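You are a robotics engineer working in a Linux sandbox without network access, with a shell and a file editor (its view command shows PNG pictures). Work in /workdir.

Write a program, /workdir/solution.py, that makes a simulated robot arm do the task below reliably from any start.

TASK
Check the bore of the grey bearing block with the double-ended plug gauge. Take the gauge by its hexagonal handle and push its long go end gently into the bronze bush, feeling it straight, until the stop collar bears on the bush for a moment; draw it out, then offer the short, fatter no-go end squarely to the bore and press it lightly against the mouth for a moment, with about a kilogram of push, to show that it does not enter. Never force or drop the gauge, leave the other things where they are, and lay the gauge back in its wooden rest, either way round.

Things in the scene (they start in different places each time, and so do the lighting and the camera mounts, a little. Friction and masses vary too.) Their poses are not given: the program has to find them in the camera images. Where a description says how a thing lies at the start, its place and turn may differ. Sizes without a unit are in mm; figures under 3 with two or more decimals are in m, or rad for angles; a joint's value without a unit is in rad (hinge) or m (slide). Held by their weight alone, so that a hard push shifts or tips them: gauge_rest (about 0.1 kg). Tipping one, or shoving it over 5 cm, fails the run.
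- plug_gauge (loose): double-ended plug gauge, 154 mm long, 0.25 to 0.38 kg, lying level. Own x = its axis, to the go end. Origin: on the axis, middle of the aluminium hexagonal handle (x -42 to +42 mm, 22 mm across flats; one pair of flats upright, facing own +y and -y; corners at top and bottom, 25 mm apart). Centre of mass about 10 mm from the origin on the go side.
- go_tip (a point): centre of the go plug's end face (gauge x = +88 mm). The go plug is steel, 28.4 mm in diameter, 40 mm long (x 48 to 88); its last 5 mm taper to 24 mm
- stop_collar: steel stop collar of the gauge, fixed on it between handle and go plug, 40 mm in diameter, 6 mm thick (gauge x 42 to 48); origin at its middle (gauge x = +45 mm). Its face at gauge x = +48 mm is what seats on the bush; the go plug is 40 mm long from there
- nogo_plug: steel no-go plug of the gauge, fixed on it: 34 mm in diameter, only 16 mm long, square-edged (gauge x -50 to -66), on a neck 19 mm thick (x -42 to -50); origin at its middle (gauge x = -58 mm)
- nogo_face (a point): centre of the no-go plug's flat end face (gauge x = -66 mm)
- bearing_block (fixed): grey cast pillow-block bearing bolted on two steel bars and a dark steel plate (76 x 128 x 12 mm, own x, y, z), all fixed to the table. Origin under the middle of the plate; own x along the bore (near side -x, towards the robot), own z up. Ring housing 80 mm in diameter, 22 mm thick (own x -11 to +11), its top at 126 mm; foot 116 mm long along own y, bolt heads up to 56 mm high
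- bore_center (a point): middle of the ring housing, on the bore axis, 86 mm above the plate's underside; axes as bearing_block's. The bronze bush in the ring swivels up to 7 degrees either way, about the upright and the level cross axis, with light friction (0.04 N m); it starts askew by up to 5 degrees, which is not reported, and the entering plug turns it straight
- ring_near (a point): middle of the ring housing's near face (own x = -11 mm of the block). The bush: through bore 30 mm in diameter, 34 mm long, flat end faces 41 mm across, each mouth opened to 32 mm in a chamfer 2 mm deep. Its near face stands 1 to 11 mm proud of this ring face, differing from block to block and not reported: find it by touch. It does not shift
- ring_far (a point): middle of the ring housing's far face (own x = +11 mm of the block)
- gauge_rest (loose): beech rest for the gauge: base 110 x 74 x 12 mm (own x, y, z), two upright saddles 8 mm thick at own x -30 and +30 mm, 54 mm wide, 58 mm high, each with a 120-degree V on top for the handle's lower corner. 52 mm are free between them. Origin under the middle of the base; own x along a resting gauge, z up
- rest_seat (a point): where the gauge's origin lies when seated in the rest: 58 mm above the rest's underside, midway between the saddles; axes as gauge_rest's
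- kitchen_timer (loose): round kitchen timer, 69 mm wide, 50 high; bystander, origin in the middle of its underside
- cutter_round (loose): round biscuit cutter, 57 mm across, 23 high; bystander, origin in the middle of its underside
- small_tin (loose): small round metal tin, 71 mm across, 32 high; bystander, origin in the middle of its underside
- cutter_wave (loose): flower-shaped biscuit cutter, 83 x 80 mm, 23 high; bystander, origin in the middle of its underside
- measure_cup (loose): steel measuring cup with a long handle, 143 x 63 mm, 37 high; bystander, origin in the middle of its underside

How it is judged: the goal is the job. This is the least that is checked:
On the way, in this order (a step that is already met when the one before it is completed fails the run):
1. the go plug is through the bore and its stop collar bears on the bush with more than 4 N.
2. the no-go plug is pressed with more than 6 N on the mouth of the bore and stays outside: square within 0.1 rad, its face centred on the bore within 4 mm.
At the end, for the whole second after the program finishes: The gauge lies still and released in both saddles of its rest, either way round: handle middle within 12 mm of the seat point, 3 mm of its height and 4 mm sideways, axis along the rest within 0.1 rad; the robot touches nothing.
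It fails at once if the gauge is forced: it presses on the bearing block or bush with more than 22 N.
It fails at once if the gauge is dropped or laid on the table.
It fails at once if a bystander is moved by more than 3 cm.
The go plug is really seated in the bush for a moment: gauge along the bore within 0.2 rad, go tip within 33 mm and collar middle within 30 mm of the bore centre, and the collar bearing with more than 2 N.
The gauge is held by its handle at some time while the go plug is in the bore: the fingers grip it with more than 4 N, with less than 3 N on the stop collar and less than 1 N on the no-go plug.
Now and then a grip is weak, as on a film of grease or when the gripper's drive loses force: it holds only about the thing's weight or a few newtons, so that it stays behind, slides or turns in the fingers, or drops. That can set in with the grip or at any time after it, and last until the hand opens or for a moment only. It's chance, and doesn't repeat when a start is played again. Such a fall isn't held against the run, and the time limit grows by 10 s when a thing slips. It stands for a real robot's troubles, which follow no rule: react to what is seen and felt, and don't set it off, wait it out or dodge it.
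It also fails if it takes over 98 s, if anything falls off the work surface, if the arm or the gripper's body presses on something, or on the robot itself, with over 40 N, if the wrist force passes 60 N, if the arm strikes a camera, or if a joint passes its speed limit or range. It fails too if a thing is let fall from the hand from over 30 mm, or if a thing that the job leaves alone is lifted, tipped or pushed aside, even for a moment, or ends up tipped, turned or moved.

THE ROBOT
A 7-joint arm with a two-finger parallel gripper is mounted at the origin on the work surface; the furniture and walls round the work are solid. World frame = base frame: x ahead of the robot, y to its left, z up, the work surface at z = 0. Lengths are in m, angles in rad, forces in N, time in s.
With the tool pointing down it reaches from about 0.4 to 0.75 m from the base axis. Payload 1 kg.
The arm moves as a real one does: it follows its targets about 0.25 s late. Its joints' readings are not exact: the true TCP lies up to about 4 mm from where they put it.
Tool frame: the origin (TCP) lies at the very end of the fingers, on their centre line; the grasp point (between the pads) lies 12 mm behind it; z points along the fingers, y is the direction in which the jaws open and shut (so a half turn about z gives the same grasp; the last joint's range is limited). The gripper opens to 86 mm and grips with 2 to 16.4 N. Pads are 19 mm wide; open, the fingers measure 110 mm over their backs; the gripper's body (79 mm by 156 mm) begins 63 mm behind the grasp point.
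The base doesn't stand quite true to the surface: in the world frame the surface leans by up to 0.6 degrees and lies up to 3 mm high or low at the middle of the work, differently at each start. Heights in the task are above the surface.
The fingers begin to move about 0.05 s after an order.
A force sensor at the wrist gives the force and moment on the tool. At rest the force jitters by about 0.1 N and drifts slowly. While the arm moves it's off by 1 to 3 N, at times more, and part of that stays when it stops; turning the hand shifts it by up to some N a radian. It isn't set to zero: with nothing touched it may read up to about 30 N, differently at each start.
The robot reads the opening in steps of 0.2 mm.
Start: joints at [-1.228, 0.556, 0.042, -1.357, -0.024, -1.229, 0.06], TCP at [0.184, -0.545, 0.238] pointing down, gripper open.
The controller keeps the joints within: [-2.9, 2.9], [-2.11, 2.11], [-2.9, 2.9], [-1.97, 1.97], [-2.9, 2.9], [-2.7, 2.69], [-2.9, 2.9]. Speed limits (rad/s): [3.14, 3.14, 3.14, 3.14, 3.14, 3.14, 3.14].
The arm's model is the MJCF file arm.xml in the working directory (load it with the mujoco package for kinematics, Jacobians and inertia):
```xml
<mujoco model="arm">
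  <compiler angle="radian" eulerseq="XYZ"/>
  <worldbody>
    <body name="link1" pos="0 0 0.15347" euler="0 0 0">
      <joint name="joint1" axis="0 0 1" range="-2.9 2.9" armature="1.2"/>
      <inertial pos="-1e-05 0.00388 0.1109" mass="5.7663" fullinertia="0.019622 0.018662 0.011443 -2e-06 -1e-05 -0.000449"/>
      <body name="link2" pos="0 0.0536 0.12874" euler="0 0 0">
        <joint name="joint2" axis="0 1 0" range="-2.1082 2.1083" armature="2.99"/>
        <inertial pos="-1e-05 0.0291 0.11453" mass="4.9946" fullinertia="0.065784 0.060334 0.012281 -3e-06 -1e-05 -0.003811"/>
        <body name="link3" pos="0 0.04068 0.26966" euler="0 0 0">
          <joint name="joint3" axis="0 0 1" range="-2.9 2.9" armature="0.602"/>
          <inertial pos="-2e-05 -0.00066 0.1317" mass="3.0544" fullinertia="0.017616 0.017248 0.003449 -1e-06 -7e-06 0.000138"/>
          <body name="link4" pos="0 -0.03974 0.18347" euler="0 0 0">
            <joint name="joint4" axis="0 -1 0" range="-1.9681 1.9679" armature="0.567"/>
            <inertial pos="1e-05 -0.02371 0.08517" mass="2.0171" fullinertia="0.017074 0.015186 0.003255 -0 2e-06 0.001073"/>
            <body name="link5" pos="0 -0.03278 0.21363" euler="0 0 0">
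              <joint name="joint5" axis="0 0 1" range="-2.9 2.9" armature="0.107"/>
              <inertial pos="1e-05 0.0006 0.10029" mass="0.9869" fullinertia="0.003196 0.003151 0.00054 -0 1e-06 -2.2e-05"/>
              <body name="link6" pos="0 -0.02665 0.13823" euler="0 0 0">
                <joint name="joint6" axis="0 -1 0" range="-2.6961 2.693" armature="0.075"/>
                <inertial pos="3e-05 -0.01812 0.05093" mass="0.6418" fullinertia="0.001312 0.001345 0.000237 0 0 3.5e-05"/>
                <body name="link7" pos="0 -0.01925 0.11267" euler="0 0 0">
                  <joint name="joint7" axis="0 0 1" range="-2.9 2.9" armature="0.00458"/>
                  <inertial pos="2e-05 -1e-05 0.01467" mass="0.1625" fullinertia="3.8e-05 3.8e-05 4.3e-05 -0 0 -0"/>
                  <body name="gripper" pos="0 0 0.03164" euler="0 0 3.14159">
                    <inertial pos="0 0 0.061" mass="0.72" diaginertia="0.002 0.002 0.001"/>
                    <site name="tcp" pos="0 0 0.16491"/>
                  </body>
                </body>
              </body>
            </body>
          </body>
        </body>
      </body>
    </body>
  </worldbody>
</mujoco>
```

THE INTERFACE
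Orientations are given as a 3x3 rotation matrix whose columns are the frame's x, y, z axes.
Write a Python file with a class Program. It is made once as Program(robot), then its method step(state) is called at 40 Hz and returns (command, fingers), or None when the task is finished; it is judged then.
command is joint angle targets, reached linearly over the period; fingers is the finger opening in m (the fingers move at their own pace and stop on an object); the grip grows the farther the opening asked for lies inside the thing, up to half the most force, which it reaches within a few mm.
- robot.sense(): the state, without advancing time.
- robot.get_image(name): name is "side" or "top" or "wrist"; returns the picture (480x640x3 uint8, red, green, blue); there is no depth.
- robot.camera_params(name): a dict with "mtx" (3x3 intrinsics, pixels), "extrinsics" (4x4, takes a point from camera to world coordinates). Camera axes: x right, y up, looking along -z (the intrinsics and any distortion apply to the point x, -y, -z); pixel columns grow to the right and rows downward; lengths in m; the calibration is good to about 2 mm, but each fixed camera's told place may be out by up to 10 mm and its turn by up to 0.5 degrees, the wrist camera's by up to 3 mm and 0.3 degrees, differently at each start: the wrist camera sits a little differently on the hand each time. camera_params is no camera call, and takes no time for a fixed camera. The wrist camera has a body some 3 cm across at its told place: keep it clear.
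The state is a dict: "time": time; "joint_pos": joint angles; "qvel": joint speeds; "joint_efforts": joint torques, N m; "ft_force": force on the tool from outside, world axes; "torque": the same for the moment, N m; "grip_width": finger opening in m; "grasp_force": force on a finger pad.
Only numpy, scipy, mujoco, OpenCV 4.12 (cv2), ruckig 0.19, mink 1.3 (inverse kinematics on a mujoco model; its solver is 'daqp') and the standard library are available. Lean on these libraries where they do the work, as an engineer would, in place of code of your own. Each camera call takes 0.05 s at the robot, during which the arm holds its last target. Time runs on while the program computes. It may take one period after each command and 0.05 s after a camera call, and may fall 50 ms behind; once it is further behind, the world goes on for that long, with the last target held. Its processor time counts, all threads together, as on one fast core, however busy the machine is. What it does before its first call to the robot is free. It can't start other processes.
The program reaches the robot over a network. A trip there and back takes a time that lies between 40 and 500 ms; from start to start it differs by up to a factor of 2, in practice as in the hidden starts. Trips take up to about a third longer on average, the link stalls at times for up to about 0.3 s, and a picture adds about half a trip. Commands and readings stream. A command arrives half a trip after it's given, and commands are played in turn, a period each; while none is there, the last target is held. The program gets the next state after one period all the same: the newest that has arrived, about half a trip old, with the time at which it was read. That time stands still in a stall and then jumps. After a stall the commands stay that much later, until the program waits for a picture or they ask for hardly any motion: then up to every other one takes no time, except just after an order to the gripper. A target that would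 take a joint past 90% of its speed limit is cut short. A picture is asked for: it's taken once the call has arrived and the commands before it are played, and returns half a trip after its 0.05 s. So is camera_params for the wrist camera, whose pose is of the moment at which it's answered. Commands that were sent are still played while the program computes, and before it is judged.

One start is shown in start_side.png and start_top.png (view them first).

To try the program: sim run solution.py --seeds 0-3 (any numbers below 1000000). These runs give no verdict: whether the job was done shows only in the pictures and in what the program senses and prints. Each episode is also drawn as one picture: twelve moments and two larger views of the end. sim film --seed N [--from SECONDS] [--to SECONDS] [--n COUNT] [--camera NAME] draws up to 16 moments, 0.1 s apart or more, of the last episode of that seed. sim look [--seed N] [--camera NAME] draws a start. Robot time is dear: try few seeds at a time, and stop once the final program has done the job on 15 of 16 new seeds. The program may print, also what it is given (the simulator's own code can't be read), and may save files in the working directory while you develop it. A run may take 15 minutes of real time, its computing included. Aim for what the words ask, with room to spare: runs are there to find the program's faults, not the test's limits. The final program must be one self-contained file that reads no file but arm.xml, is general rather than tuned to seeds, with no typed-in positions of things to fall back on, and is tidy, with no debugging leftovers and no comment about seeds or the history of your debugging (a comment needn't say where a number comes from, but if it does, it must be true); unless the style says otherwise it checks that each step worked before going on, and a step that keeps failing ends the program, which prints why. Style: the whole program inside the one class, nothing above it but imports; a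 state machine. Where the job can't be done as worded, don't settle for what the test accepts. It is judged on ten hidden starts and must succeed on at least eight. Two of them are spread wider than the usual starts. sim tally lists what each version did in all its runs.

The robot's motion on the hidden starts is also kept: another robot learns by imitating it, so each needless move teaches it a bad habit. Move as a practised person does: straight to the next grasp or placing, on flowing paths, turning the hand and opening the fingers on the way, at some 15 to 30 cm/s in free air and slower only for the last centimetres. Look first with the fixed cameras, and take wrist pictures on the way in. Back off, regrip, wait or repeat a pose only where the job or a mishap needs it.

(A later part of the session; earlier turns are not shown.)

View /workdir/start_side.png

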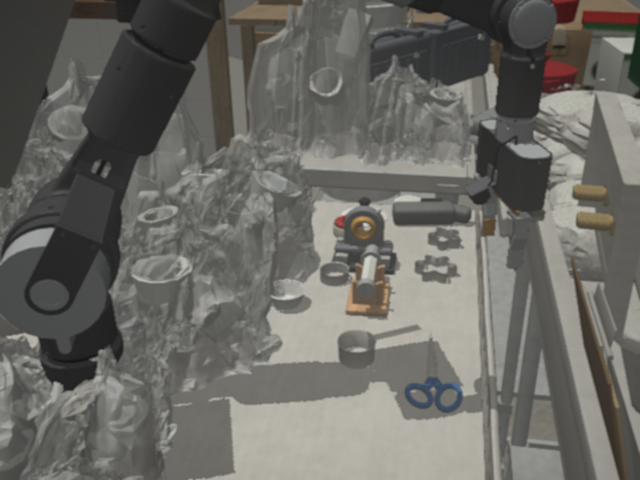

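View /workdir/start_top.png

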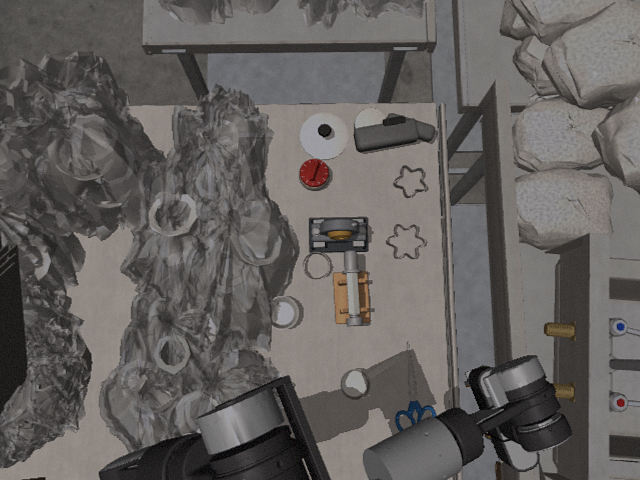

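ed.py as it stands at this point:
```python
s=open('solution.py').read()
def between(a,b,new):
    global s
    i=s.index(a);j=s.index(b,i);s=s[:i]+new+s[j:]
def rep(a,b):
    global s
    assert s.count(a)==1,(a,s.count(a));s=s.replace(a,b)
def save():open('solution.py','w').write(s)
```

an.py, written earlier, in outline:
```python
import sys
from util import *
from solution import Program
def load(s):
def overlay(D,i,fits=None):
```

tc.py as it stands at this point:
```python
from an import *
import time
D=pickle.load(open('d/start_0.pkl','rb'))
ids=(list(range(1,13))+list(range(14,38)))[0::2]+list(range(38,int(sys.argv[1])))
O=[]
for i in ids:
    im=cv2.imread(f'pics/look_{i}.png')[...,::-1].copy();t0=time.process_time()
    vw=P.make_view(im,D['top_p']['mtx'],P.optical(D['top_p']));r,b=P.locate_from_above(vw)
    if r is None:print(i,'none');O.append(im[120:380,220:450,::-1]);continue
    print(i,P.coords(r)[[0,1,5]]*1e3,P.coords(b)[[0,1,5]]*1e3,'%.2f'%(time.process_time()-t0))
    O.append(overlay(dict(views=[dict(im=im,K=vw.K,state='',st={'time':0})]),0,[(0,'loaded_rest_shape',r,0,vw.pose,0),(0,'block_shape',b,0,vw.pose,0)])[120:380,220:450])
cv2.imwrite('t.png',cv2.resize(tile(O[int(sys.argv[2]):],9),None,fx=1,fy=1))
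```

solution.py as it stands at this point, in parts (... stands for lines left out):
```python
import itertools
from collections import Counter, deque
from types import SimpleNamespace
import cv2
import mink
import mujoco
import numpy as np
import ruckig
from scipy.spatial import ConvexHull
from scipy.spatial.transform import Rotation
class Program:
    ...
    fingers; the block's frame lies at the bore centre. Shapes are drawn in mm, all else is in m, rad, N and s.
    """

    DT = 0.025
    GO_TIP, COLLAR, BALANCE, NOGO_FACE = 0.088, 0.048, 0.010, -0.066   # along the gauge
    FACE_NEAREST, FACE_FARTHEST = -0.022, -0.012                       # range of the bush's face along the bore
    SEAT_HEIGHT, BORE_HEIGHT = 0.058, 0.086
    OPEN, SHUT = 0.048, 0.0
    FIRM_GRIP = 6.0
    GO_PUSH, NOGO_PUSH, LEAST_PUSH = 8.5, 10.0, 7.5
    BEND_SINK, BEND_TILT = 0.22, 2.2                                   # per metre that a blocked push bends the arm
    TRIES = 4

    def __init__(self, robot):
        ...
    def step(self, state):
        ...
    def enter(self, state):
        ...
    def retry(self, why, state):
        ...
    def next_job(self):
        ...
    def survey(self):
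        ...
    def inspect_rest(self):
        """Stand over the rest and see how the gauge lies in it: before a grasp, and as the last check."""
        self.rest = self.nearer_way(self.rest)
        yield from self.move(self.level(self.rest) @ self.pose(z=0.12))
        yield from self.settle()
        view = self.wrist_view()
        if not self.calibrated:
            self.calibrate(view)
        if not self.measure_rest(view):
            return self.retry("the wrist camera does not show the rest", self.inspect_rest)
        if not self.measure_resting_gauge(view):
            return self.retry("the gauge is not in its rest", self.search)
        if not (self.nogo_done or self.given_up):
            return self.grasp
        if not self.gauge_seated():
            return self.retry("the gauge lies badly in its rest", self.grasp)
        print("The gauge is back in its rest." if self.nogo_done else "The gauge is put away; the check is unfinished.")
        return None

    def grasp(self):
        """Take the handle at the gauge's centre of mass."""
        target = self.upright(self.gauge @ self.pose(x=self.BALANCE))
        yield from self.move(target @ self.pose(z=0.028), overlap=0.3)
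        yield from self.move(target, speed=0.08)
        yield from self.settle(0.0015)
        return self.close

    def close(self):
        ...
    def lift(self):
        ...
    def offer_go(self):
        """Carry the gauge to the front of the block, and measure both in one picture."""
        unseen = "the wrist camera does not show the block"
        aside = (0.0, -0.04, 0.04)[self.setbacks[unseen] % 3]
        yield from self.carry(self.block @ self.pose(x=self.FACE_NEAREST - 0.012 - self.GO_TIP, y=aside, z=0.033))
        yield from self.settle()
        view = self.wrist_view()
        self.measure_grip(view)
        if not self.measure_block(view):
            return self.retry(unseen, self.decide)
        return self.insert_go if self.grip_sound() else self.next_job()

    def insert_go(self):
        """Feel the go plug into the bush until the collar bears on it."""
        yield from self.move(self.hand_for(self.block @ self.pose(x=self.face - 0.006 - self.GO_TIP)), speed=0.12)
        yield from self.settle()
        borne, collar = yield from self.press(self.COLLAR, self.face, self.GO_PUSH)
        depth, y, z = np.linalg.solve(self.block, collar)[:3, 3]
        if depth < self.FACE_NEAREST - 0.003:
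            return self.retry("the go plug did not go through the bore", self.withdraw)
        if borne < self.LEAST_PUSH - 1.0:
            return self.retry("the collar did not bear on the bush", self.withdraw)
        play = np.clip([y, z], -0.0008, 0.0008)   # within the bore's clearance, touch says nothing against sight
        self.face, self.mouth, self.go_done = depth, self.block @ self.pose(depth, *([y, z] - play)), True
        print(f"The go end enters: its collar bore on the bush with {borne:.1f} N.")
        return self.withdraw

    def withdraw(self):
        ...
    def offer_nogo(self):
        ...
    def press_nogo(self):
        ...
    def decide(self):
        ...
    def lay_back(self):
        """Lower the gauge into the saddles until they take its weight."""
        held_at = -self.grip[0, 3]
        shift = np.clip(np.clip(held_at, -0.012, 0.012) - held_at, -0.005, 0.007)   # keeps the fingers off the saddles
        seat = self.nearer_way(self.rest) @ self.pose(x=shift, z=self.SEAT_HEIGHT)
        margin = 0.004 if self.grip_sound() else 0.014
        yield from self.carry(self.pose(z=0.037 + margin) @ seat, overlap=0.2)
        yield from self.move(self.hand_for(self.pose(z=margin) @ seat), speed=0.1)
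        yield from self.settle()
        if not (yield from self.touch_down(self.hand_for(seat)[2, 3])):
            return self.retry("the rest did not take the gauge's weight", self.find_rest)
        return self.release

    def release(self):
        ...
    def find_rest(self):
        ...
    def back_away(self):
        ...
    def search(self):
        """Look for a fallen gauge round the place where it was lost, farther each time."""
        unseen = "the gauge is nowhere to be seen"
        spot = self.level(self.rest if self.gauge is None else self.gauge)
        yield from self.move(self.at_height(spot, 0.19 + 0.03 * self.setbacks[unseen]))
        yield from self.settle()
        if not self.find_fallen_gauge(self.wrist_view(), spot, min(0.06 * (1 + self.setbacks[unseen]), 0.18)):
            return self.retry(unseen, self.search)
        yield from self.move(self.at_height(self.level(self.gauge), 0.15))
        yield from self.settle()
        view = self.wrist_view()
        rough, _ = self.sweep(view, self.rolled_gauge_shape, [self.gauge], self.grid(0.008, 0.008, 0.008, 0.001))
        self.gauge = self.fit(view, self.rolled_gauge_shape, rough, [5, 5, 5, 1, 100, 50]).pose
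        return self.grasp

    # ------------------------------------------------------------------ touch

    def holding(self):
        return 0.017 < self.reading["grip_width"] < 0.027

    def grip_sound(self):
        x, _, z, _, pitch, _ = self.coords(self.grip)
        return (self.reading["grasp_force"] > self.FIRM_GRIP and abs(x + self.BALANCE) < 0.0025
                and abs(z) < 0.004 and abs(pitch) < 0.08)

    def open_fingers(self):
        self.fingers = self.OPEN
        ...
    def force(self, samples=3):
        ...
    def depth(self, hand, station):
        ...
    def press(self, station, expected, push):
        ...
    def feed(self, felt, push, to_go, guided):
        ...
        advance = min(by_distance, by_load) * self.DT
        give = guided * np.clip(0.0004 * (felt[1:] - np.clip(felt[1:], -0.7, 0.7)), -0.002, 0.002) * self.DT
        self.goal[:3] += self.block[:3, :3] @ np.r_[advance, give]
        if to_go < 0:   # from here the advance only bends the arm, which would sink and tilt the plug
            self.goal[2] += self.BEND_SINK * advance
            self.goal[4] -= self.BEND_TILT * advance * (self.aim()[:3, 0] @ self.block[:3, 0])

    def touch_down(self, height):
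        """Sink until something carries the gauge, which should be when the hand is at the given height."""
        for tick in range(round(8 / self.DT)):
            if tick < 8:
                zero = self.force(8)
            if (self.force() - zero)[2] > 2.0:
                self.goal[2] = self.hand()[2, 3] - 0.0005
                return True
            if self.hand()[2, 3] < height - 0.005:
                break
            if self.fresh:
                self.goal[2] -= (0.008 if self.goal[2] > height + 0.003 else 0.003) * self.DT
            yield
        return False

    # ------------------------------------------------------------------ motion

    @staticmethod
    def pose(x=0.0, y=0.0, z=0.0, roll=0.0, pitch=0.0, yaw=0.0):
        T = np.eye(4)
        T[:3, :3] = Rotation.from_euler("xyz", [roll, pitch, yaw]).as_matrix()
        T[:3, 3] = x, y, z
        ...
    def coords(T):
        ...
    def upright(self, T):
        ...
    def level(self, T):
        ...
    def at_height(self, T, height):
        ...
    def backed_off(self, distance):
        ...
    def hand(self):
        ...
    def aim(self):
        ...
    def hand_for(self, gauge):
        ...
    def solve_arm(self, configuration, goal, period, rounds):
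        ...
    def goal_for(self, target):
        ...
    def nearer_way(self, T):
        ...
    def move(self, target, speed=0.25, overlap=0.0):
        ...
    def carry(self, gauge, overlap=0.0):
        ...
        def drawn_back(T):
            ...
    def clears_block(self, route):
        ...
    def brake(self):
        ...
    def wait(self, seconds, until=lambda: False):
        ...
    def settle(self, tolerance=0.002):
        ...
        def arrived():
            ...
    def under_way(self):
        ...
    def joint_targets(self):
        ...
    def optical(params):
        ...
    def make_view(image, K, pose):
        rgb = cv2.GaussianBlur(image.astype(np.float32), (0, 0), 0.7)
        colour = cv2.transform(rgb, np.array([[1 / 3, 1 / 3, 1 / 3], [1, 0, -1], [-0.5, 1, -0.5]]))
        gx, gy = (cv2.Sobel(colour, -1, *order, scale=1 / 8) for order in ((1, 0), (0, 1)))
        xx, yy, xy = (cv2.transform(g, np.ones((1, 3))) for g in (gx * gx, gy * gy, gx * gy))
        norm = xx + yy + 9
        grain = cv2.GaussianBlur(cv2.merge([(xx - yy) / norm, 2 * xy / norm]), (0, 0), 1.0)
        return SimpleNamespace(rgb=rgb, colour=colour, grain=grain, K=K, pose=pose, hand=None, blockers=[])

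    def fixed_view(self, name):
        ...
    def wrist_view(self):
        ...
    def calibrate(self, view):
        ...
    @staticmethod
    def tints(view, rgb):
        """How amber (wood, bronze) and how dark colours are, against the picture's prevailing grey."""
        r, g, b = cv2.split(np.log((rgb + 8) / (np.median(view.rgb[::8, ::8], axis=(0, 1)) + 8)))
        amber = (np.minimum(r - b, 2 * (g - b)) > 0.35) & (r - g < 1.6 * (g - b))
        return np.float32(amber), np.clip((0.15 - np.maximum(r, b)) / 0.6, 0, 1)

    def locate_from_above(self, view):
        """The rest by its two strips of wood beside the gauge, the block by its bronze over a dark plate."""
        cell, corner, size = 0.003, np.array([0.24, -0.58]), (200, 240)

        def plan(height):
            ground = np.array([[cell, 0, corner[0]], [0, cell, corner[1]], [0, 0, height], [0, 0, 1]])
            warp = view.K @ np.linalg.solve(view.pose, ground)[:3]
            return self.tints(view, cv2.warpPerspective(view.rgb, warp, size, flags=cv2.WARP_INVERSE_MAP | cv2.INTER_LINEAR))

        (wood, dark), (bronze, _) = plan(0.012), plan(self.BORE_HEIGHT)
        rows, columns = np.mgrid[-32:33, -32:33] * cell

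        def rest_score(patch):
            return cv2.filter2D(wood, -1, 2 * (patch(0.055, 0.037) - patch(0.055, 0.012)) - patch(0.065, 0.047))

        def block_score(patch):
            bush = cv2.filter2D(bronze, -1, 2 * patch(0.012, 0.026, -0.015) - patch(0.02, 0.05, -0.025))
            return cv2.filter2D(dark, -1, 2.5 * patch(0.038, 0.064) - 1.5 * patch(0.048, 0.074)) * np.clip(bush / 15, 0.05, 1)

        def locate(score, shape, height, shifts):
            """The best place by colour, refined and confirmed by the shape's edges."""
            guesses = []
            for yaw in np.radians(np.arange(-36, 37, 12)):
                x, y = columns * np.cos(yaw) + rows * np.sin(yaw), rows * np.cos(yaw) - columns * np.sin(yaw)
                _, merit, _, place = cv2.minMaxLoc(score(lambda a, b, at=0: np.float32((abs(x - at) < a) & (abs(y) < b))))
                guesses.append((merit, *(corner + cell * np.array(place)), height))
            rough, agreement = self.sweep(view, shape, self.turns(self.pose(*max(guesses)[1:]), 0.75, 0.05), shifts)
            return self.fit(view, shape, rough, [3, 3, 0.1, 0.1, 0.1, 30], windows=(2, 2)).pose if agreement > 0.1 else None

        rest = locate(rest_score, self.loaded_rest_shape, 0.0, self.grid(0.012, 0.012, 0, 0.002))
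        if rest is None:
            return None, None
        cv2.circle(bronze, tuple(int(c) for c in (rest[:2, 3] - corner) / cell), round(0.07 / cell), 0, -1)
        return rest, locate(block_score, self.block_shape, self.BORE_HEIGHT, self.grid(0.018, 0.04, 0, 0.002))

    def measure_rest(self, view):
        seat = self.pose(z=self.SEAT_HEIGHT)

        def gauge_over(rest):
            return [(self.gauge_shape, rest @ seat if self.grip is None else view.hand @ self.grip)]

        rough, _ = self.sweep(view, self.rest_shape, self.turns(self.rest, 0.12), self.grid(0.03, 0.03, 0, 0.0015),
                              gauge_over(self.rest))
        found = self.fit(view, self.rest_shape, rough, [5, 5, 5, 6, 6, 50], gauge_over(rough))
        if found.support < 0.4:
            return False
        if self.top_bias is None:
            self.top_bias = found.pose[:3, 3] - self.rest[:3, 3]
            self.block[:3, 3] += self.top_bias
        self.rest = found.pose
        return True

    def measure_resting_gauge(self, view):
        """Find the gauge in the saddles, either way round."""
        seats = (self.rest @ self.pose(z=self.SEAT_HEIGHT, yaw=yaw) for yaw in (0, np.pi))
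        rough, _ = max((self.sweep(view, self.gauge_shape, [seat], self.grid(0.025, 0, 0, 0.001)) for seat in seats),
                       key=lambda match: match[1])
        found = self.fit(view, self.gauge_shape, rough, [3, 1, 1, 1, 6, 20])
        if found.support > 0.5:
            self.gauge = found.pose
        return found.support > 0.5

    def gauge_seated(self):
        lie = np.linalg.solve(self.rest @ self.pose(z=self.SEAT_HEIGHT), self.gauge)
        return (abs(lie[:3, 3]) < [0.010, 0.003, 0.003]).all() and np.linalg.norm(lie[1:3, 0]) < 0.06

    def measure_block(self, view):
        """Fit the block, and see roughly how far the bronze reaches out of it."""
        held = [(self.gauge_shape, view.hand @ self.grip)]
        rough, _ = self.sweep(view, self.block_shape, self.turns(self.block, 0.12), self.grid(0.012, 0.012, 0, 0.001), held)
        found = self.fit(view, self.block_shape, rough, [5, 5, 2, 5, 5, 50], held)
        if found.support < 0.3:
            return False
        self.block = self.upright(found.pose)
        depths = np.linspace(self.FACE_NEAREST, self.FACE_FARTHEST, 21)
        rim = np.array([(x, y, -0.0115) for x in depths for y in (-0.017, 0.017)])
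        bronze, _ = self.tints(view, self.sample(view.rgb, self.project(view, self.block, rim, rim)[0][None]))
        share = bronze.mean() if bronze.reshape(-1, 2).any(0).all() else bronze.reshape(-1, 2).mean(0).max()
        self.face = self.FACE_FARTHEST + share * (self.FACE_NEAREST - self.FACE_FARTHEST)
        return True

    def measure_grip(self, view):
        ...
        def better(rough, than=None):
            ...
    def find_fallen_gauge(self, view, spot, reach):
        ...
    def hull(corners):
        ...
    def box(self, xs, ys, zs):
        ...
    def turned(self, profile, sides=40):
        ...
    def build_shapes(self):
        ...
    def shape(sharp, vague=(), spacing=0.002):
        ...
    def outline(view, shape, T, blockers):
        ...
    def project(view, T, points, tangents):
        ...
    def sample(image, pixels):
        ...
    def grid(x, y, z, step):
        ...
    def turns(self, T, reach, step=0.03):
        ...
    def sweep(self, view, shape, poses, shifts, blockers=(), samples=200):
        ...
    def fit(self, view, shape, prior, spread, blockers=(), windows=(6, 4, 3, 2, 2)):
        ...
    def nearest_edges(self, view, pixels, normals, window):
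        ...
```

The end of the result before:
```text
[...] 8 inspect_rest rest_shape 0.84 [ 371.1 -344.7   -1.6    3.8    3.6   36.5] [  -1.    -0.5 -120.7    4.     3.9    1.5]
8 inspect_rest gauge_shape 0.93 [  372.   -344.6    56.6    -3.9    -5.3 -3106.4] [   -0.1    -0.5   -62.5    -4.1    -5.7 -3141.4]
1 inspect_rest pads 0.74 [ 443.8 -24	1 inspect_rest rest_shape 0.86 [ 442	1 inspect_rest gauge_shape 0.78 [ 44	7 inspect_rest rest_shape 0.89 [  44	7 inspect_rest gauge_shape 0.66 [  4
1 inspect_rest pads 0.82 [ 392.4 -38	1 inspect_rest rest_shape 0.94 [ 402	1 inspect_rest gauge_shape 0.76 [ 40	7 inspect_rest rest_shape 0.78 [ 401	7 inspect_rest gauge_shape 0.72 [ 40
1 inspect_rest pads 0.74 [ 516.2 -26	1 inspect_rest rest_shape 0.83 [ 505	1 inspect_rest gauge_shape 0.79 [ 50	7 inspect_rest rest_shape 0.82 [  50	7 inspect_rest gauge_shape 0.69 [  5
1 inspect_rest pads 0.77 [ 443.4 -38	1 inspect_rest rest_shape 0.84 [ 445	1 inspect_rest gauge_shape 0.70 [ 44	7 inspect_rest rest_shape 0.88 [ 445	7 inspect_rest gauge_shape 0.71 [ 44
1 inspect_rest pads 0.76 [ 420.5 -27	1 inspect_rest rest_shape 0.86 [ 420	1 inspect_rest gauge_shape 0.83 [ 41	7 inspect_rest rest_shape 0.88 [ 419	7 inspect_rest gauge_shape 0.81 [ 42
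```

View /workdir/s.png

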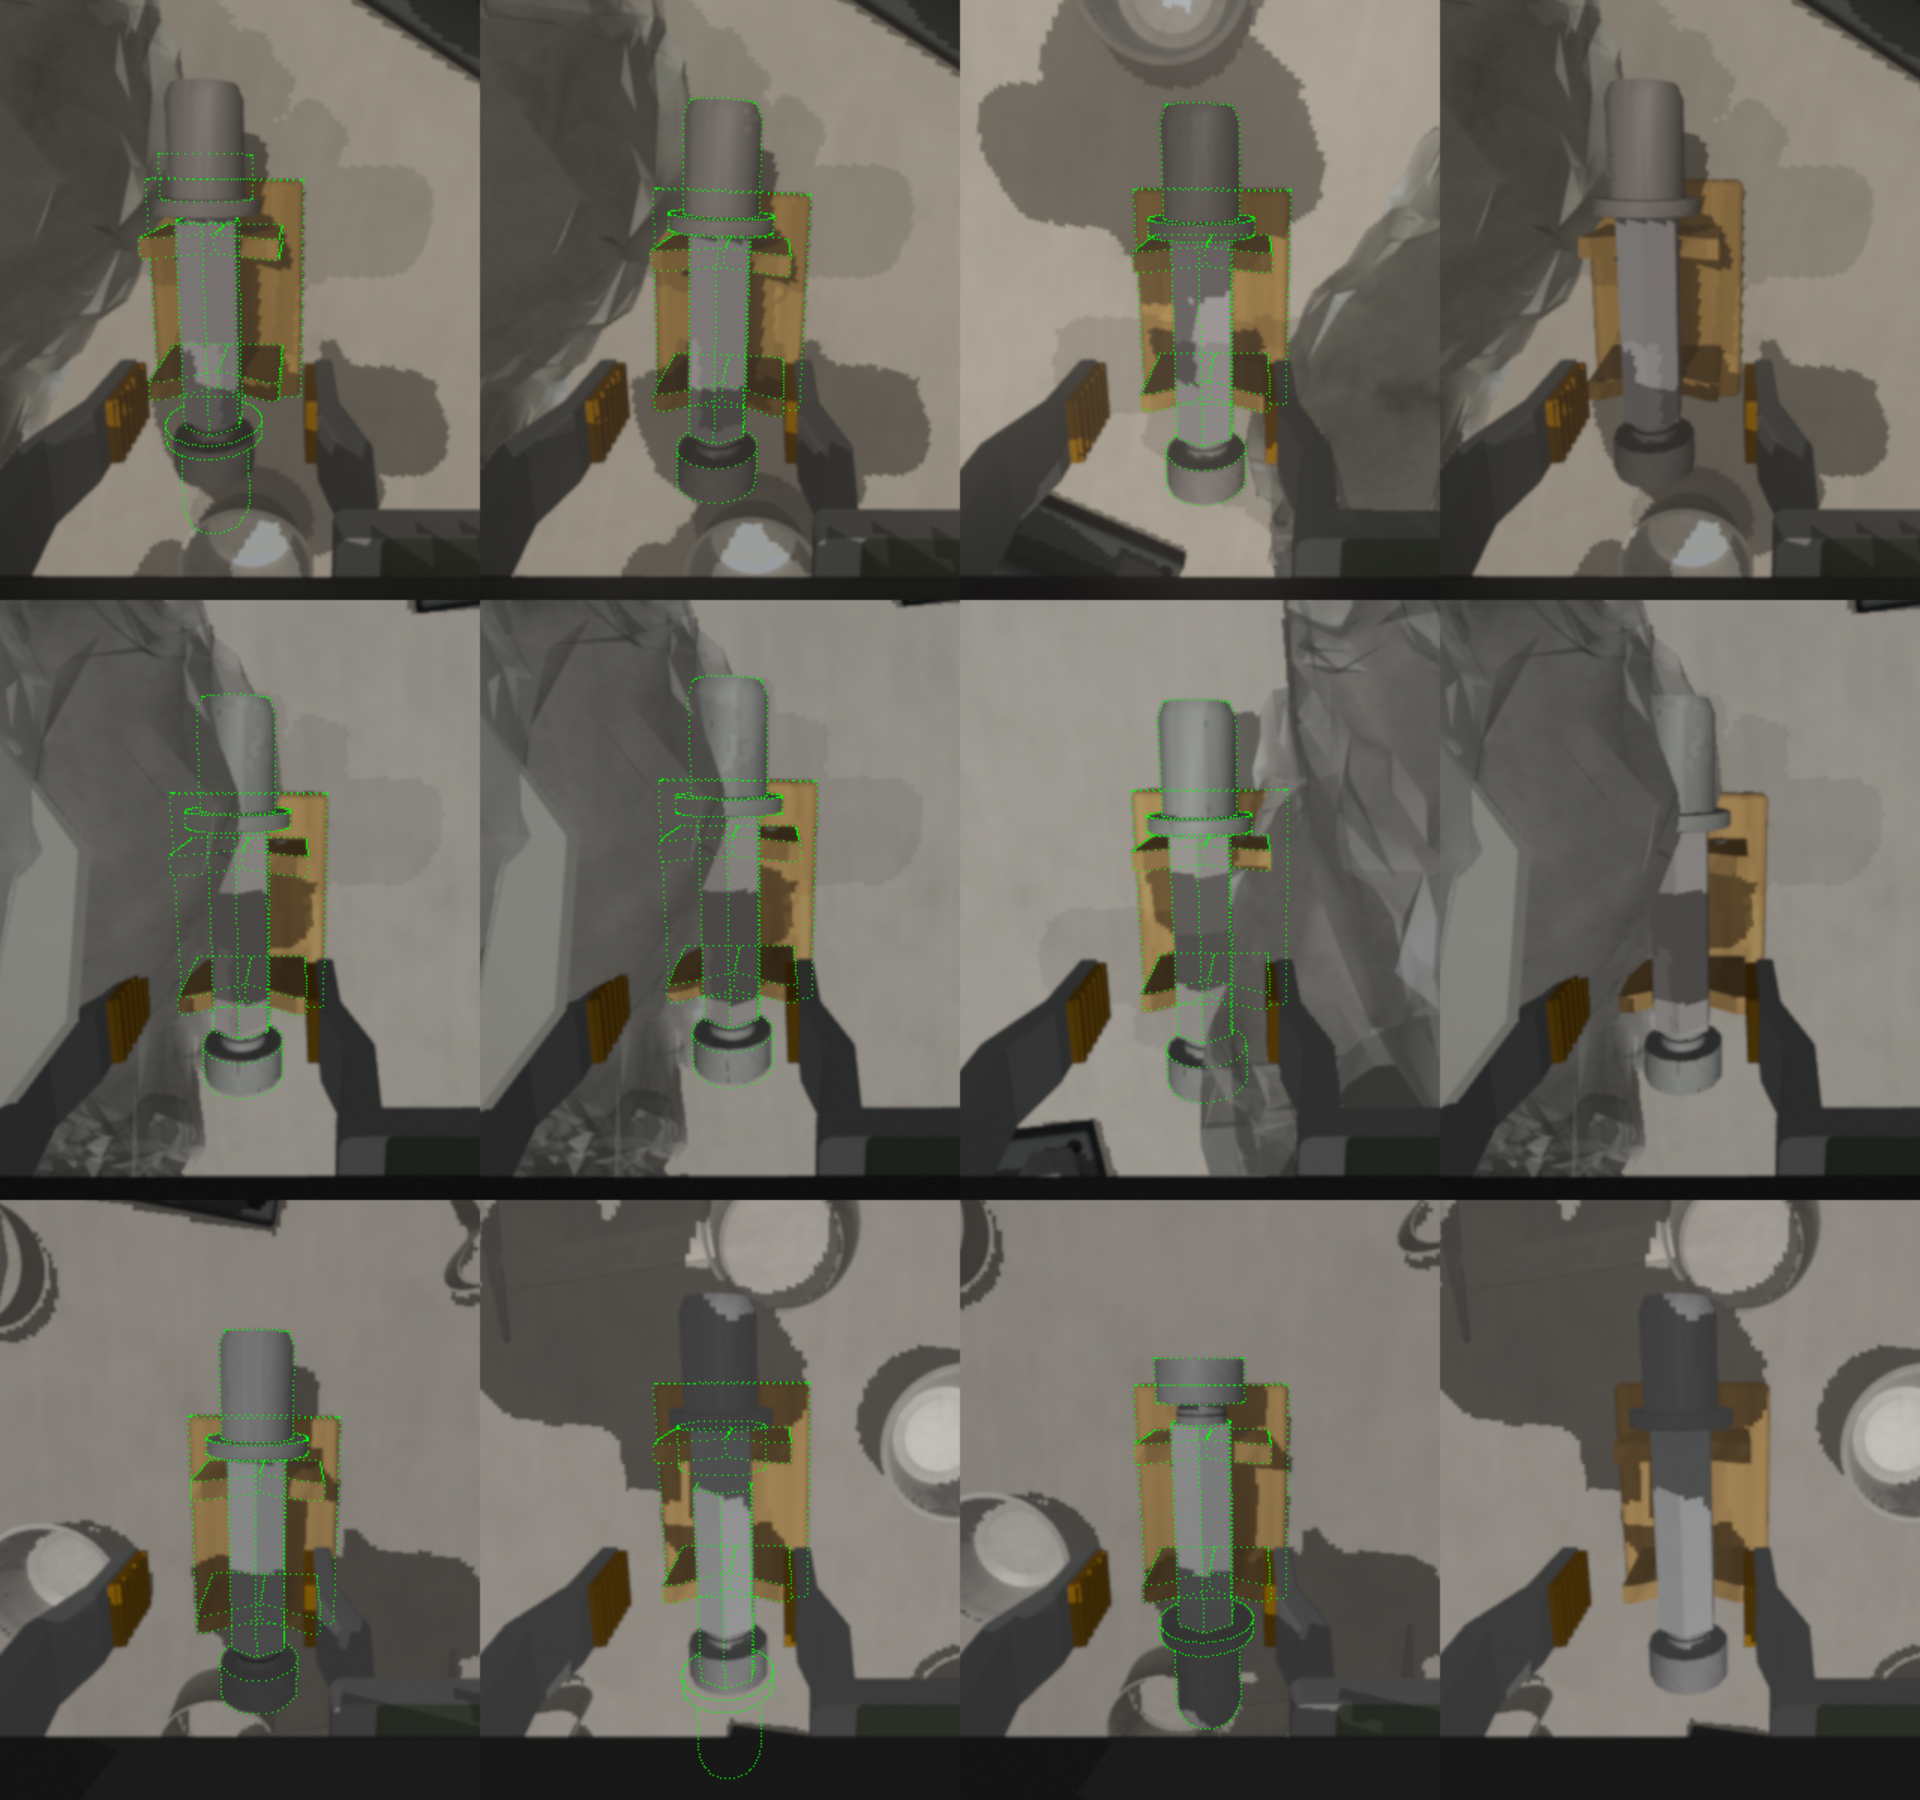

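```bash
cd /workdir; cat > e5.py <<'E'
from ed import *
between('    def measure_resting_gauge','    def gauge_seated','''    def measure_resting_gauge(self, view, in_sight):
        """Find the gauge in the saddles, either way round; about the share `in_sight` of its outline should show."""
        seat = self.rest @ self.pose(z=self.SEAT_HEIGHT)
        if self.amber_at(view, seat, self.grid(0.03, 0.006, 0, 0.003)).mean() > 0.3:
            return False
        fits = [self.fit(view, self.gauge_shape, seat @ self.pose(yaw=yaw) @ self.pose(x=x), [4, 1, 1, 1, 6, 10],
                         windows=(7, 4, 2, 2)) for yaw in (0, np.pi) for x in (-5, 0.5, 6) * np.array(1e-3)]
        found = max(fits, key=lambda f: f.support)
        if found.support < 0.65:
            for yaw in (0, np.pi):
                rough, _ = self.sweep(view, self.gauge_shape, [seat @ self.pose(yaw=yaw)], self.grid(0.025, 0, 0, 0.001))
                shifted = self.fit(view, self.gauge_shape, rough, [4, 1, 3, 1, 60, 10])
                found = shifted if shifted.support > max(0.62, found.support + 0.1) else found
        if found.support < 0.6 * in_sight:
            return False
        self.gauge = found.pose
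        return True

''')
rep("(-5, 0.5, 6) * np.array(1e-3)","(-0.005, 0.0, 0.005)")
rep('''    def measure_rest(self, view):
''','''    def measure_rest(self, view):
        """Fit the rest; returns the share of its outline that shows, or 0 if it is not found."""
''')
rep('''        if found.support < 0.4:
            return False
        if self.top_bias is None:
            self.top_bias = found.pose[:3, 3] - self.rest[:3, 3]
            self.block[:3, 3] += self.top_bias
        self.rest = found.pose
        return True''','''        if found.support < 0.33:
            return 0.0
        if self.top_bias is None:
            self.top_bias = found.pose[:3, 3] - self.rest[:3, 3]
            self.block[:3, 3] += self.top_bias
        self.rest = found.pose
        return found.support''')
rep('''        self.rest = self.nearer_way(self.rest)
        yield from self.move(self.level(self.rest) @ self.pose(z=0.12))
''','''        unseen = "the wrist camera does not show the rest"
        self.rest = self.nearer_way(self.rest)
        yield from self.move(self.level(self.rest) @ self.pose(y=self.VIEWPOINTS[self.setbacks[unseen]], z=0.12))
''')
rep('''        if not self.measure_rest(view):
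            return self.retry("the wrist camera does not show the rest", self.inspect_rest)
        if not self.measure_resting_gauge(view):''','''        in_sight = self.measure_rest(view)
        if not in_sight:
            return self.retry(unseen, self.inspect_rest)
        if not self.measure_resting_gauge(view, in_sight):''')
rep("aside = (0.0, -0.04, 0.04)[self.setbacks[unseen] % 3]","aside = self.VIEWPOINTS[(self.setbacks[unseen] + self.setbacks[self.BLOCKED]) % len(self.VIEWPOINTS)]")
rep('self.retry("the go plug did not go through the bore",','self.retry(self.BLOCKED,')
rep("    TRIES = 4\n",'''    VIEWPOINTS = 0.0, -0.035, 0.035, -0.07                             # steps aside when a thing is hidden
    TRIES = 4
    BLOCKED = "the go plug did not go through the bore"
''')
rep('''        bronze, _ = self.tints(view, self.sample(view.rgb, self.project(view, self.block, rim, rim)[0][None]))
        share = bronze.mean() if bronze.reshape(-1, 2).any(0).all() else bronze.reshape(-1, 2).mean(0).max()
''','''        sides = self.amber_at(view, self.block, rim).reshape(-1, 2).mean(0)
        share = sides.mean() if sides.all() else sides.max()
''')
rep('''    def locate_from_above''','''    def amber_at(self, view, T, points):
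        pixels, _, _ = self.project(view, T, points, points)
        return self.tints(view, self.sample(view.rgb, pixels[None]))[0].ravel()

    def locate_from_above''')
rep("0.0, self.grid(0.012, 0.012,","0.0, self.grid(0.016, 0.05,")
rep('''        """Take the handle at the gauge's centre of mass."""
        target = self.upright(self.gauge @ self.pose(x=self.BALANCE))
''','''        """Come down round the handle at the gauge's centre of mass, as far as the saddles allow."""
        middle = np.linalg.solve(self.gauge, self.rest @ [0, 0, self.SEAT_HEIGHT, 1])[0]
        target = self.upright(self.gauge @ self.pose(x=np.clip(self.BALANCE, middle - self.ROOM, middle + self.ROOM)))
''')
rep("    OPEN, SHUT","    ROOM = 0.0135                                                      # for the fingers, either side of the rest's middle\n    OPEN, SHUT")
rep("np.clip(held_at, -0.012, 0.012) - held_at, -0.005, 0.007)   # keeps the fingers off the saddles","np.clip(held_at, -0.011, 0.011) - held_at, -0.006, 0.007)   # keeps the fingers off the saddles")
rep('''[5, 5, 5, 1, 100, 50]).pose
        return self.grasp
''','''[5, 5, 5, 1, 100, 50]).pose
        return self.pick_up

    def pick_up(self):
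        """Feel down round the handle of a fallen gauge."""
        target = self.upright(self.gauge @ self.pose(x=self.BALANCE))
        target[2, 3] = max(target[2, 3], self.rest[2, 3] + 0.017)
        yield from self.move(self.pose(z=0.026) @ target)
        yield from self.settle()
        yield from self.sink(target[2, 3], 0.008, 3.0)
        if self.goal[2] > target[2, 3] + 0.006:
            return self.retry("something is in the way of the fingers", self.back_away)
        yield from self.settle()
        return self.close
''')
between('    def touch_down','    # ------------------------------------------------------------------ motion','''    def sink(self, lowest, speed, touch):
        """Lower the hand towards a height; stops and returns True if something pushes back with the force `touch`."""
        for tick in range(round(10 / self.DT)):
            if tick < 8:
                zero = self.force(8)
            if (self.force() - zero)[2] > touch:
                self.goal[2] = self.hand()[2, 3] - 0.0005
                return True
            if self.goal[2] <= lowest:
                break
            self.goal[2] -= self.fresh * speed * self.DT
            yield
        return False

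''')
rep("self.touch_down(self.hand_for(seat)[2, 3])","self.sink(self.hand_for(seat)[2, 3] - margin - 0.003, 0.004, 2.0)")
rep("abs(x + self.BALANCE) < 0.0025","abs(x + self.BALANCE) < 0.003")
rep("norm = xx + yy + 9","norm = xx + yy + 6")
save()
E
python e5.py; python - <<'E'
s=open('wrap.txt').read();s=s[:s.index('    def touch_down')]+'''    def sink(s,h,*a):
        r=yield from Base.sink(s,h,*a); print('  dbg down %.1f'%((s.hand()[2,3]-h)*1e3-7),r); return r
''';open('wrap.txt','w').write(s)
E
cat > tr.py <<'E'
from an import *
import glob,time
def mk(v):
    P.reading=v['st'];vw=P.make_view(v['im'],v['K'],v['pose']);h=P.hand();w=v['st']['grip_width']/2;vw.hand=h
    vw.blockers=[(P.palm_shape,h),(P.finger_shape,h@P.pose(y=w)),(P.finger_shape,h@P.pose(y=-w,yaw=np.pi))];return vw
if __name__=='__main__':
  S=[];f0=P.fit
  def f(*a,**k):r=f0(*a,**k);S.append(round(float(r.support),2));return r
  P.fit=f
  for n in sorted(glob.glob('d/s[0-9]*.pkl')):
    D=load(n[3:-4])
    for j,name,T,sup,cp,hand in D['fits']:
        if name=='rest_shape':
            vw=mk(D['views'][j]);vw.pose=cp;P.rest=T;S.clear();t=time.process_time();ok=P.measure_resting_gauge(vw,sup)
            print(n,j,'%.2f'%sup,ok,ok and P.gauge_seated(),S,P.coords(np.linalg.solve(T,P.gauge))[[0,1,2,5]]*1e3,'%.2f'%(time.process_time()-t))
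E
export OMP_NUM_THREADS=1 OPENBLAS_NUM_THREADS=1; python tr.py; for s in $(seq 300 353); do sim look --seed $s --camera top >/dev/null; done; python tc.py 146 72 >tc.txt; grep -E '^(16|24|41|48|50|61|83|90|55) |none' tc.txt
```

View /workdir/t.png

```text
d/s0.pkl 1 0.81 True True [0.52, 0.77, 0.44, 0.4, 0.45, 0.46] [ 0.4 -0.2 58.2 -1.1] 0.02
d/s0.pkl 6 0.68 True True [0.33, 0.32, 0.36, 0.34, 0.46, 0.71] [  -4.4   -0.1   58.  3139.3] 0.02
d/s1.pkl 1 0.88 True True [0.55, 0.75, 0.67, 0.67, 0.7, 0.52] [ 0.4  0.1 58.8 -0.7] 0.03
d/s1.pkl 7 0.82 True True [0.49, 0.75, 0.42, 0.36, 0.47, 0.44] [-0.7 -0.  58.4 -3.8] 0.03
d/s100.pkl 1 0.77 True True [0.44, 0.62, 0.68, 0.52, 0.51, 0.42] [ 1.6  0.2 57.7 -1.5] 0.03
d/s100.pkl 5 0.78 True True [0.56, 0.84, 0.54, 0.57, 0.63, 0.53] [ 0.8  0.2 57.6 -4.2] 0.03
d/s100.pkl 11 0.88 True True [0.48, 0.8, 0.5, 0.45, 0.46, 0.5] [-0.8  0.1 58.6 -3.5] 0.03
d/s101.pkl 1 0.50 True True [0.31, 0.3, 0.44, 0.35, 0.43, 0.41, 0.45, 0.37] [ 3.4 -0.1 57.5 -4.7] 0.04
d/s101.pkl 4 0.51 True True [0.42, 0.45, 0.57, 0.59, 0.57, 0.52, 0.56, 0.56] [   2.2   -0.2   58.3 3137. ] 0.04
d/s101.pkl 10 0.61 True True [0.55, 0.77, 0.49, 0.47, 0.48, 0.54] [ 0.  -0.  58.8 -4.4] 0.03
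d/s102.pkl 1 0.78 True True [0.53, 0.55, 0.89, 0.58, 0.62, 0.58] [ 3.9 -0.  57.8 -1.4] 0.02
d/s102.pkl 7 0.86 True True [0.51, 0.67, 0.34, 0.34, 0.41, 0.41] [-0.6  0.2 58.2 -3.8] 0.02
d/s102.pkl 8 0.84 True True [0.43, 0.48, 0.5, 0.64, 0.93, 0.58] [   0.7    0.3   58.3 3140.2] 0.02
d/s103.pkl 1 0.86 True True [0.52, 0.8, 0.79, 0.45, 0.47, 0.46] [ 1.7  0.  58.5 -1. ] 0.03
d/s103.pkl 7 0.89 True True [0.48, 0.66, 0.46, 0.44, 0.51, 0.51] [ 0.1  0.  58.5 -1.4] 0.03
d/s104.pkl 1 0.94 True True [0.66, 0.8, 0.58, 0.65, 0.73, 0.68] [-1.  -0.1 57.7 -1.2] 0.03
d/s104.pkl 7 0.78 True True [0.47, 0.72, 0.45, 0.37, 0.38, 0.4] [-0.5  0.2 58.5 -3.7] 0.03
d/s105.pkl 1 0.83 True True [0.51, 0.79, 0.46, 0.41, 0.49, 0.43] [ 1.1  0.2 58.  -5.7] 0.03
d/s105.pkl 7 0.82 True True [0.5, 0.71, 0.53, 0.48, 0.49, 0.53] [-0.7 -0.  58.2 -1.3] 0.03
d/s106.pkl 1 0.84 True True [0.48, 0.7, 0.47, 0.48, 0.45, 0.5] [-1.5 -0.  58.5 -3.1] 0.03
d/s106.pkl 7 0.88 True True [0.57, 0.71, 0.42, 0.47, 0.46, 0.46] [-0.8  0.2 57.9 -0.8] 0.03
d/s107.pkl 1 0.86 True True [0.58, 0.83, 0.53, 0.63, 0.58, 0.62] [-1.1  0.1 58.4 -2.6] 0.03
d/s107.pkl 7 0.88 True True [0.53, 0.8, 0.53, 0.52, 0.52, 0.55] [-0.9 -0.  58.3 -2.2] 0.03
d/s11.pkl 1 0.91 True True [0.7, 0.88, 0.88, 0.69, 0.74, 0.79] [ 1.7  0.2 58.1 -1.2] 0.03
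d/s11.pkl 7 0.87 True True [0.57, 0.86, 0.62, 0.66, 0.62, 0.67] [-0.7  0.  58.8 -2.6] 0.02
d/s16.pkl 1 0.85 True True [0.79, 0.8, 0.55, 0.58, 0.57, 0.62] [-3.4  0.2 58.4 -2.6] 0.03
d/s16.pkl 7 0.82 True True [0.74, 0.77, 0.54, 0.51, 0.43, 0.56] [-1.9  0.1 58.3 -5.2] 0.03
d/s28.pkl 1 0.86 True True [0.56, 0.8, 0.83, 0.71, 0.72, 0.55] [ 3.   0.  58.2 -1.4] 0.03
d/s28.pkl 7 0.82 True True [0.71, 0.71, 0.42, 0.41, 0.41, 0.45] [-2.1  0.2 58.5 -3.6] 0.03
d/s41.pkl 1 0.81 True True [0.52, 0.75, 0.52, 0.55, 0.65, 0.61] [-1.2  0.3 58.2  1.2] 0.03
d/s41.pkl 7 0.78 True True [0.55, 0.76, 0.49, 0.44, 0.47, 0.49] [-0.3 -0.1 58.2 -1.6] 0.03
d/s70.pkl 1 0.88 True True [0.57, 0.88, 0.86, 0.7, 0.78, 0.65] [ 2.3 -0.3 58.3 -1. ] 0.03
d/s70.pkl 7 0.85 True True [0.56, 0.8, 0.49, 0.52, 0.52, 0.58] [ 0.5  0.1 58.3 -2.4] 0.03
16 [ 444.  -201.5  201.5] [ 623.  -180.6 -145.6] 0.13
24 [ 404.  -267.6  237.5] [ 583.3 -188.7 -294.8] 0.13
41 [ 337.9 -293.5   16.8] [ 513.6 -204.1 -314.6] 0.15
48 [ 510.6 -290.2 -161.6] [ 492.6 -150.6 -167.8] 0.15
50 [ 387.6 -327.4 -138.3] [ 603.4 -200.3  159. ] 0.14
55 [ 365.  -288.1  240.3] [ 616.6 -310.7  259.7] 0.16
61 [ 375.6 -262.1   55. ] [ 511.3 -211.8  184. ] 0.14
83 [ 410.4 -396.  -135.1] [ 514.4 -231.2   -3.9] 0.14
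90 [ 442.1 -218.5 -324.6] [ 607.4 -172.   247.4] 0.13
```

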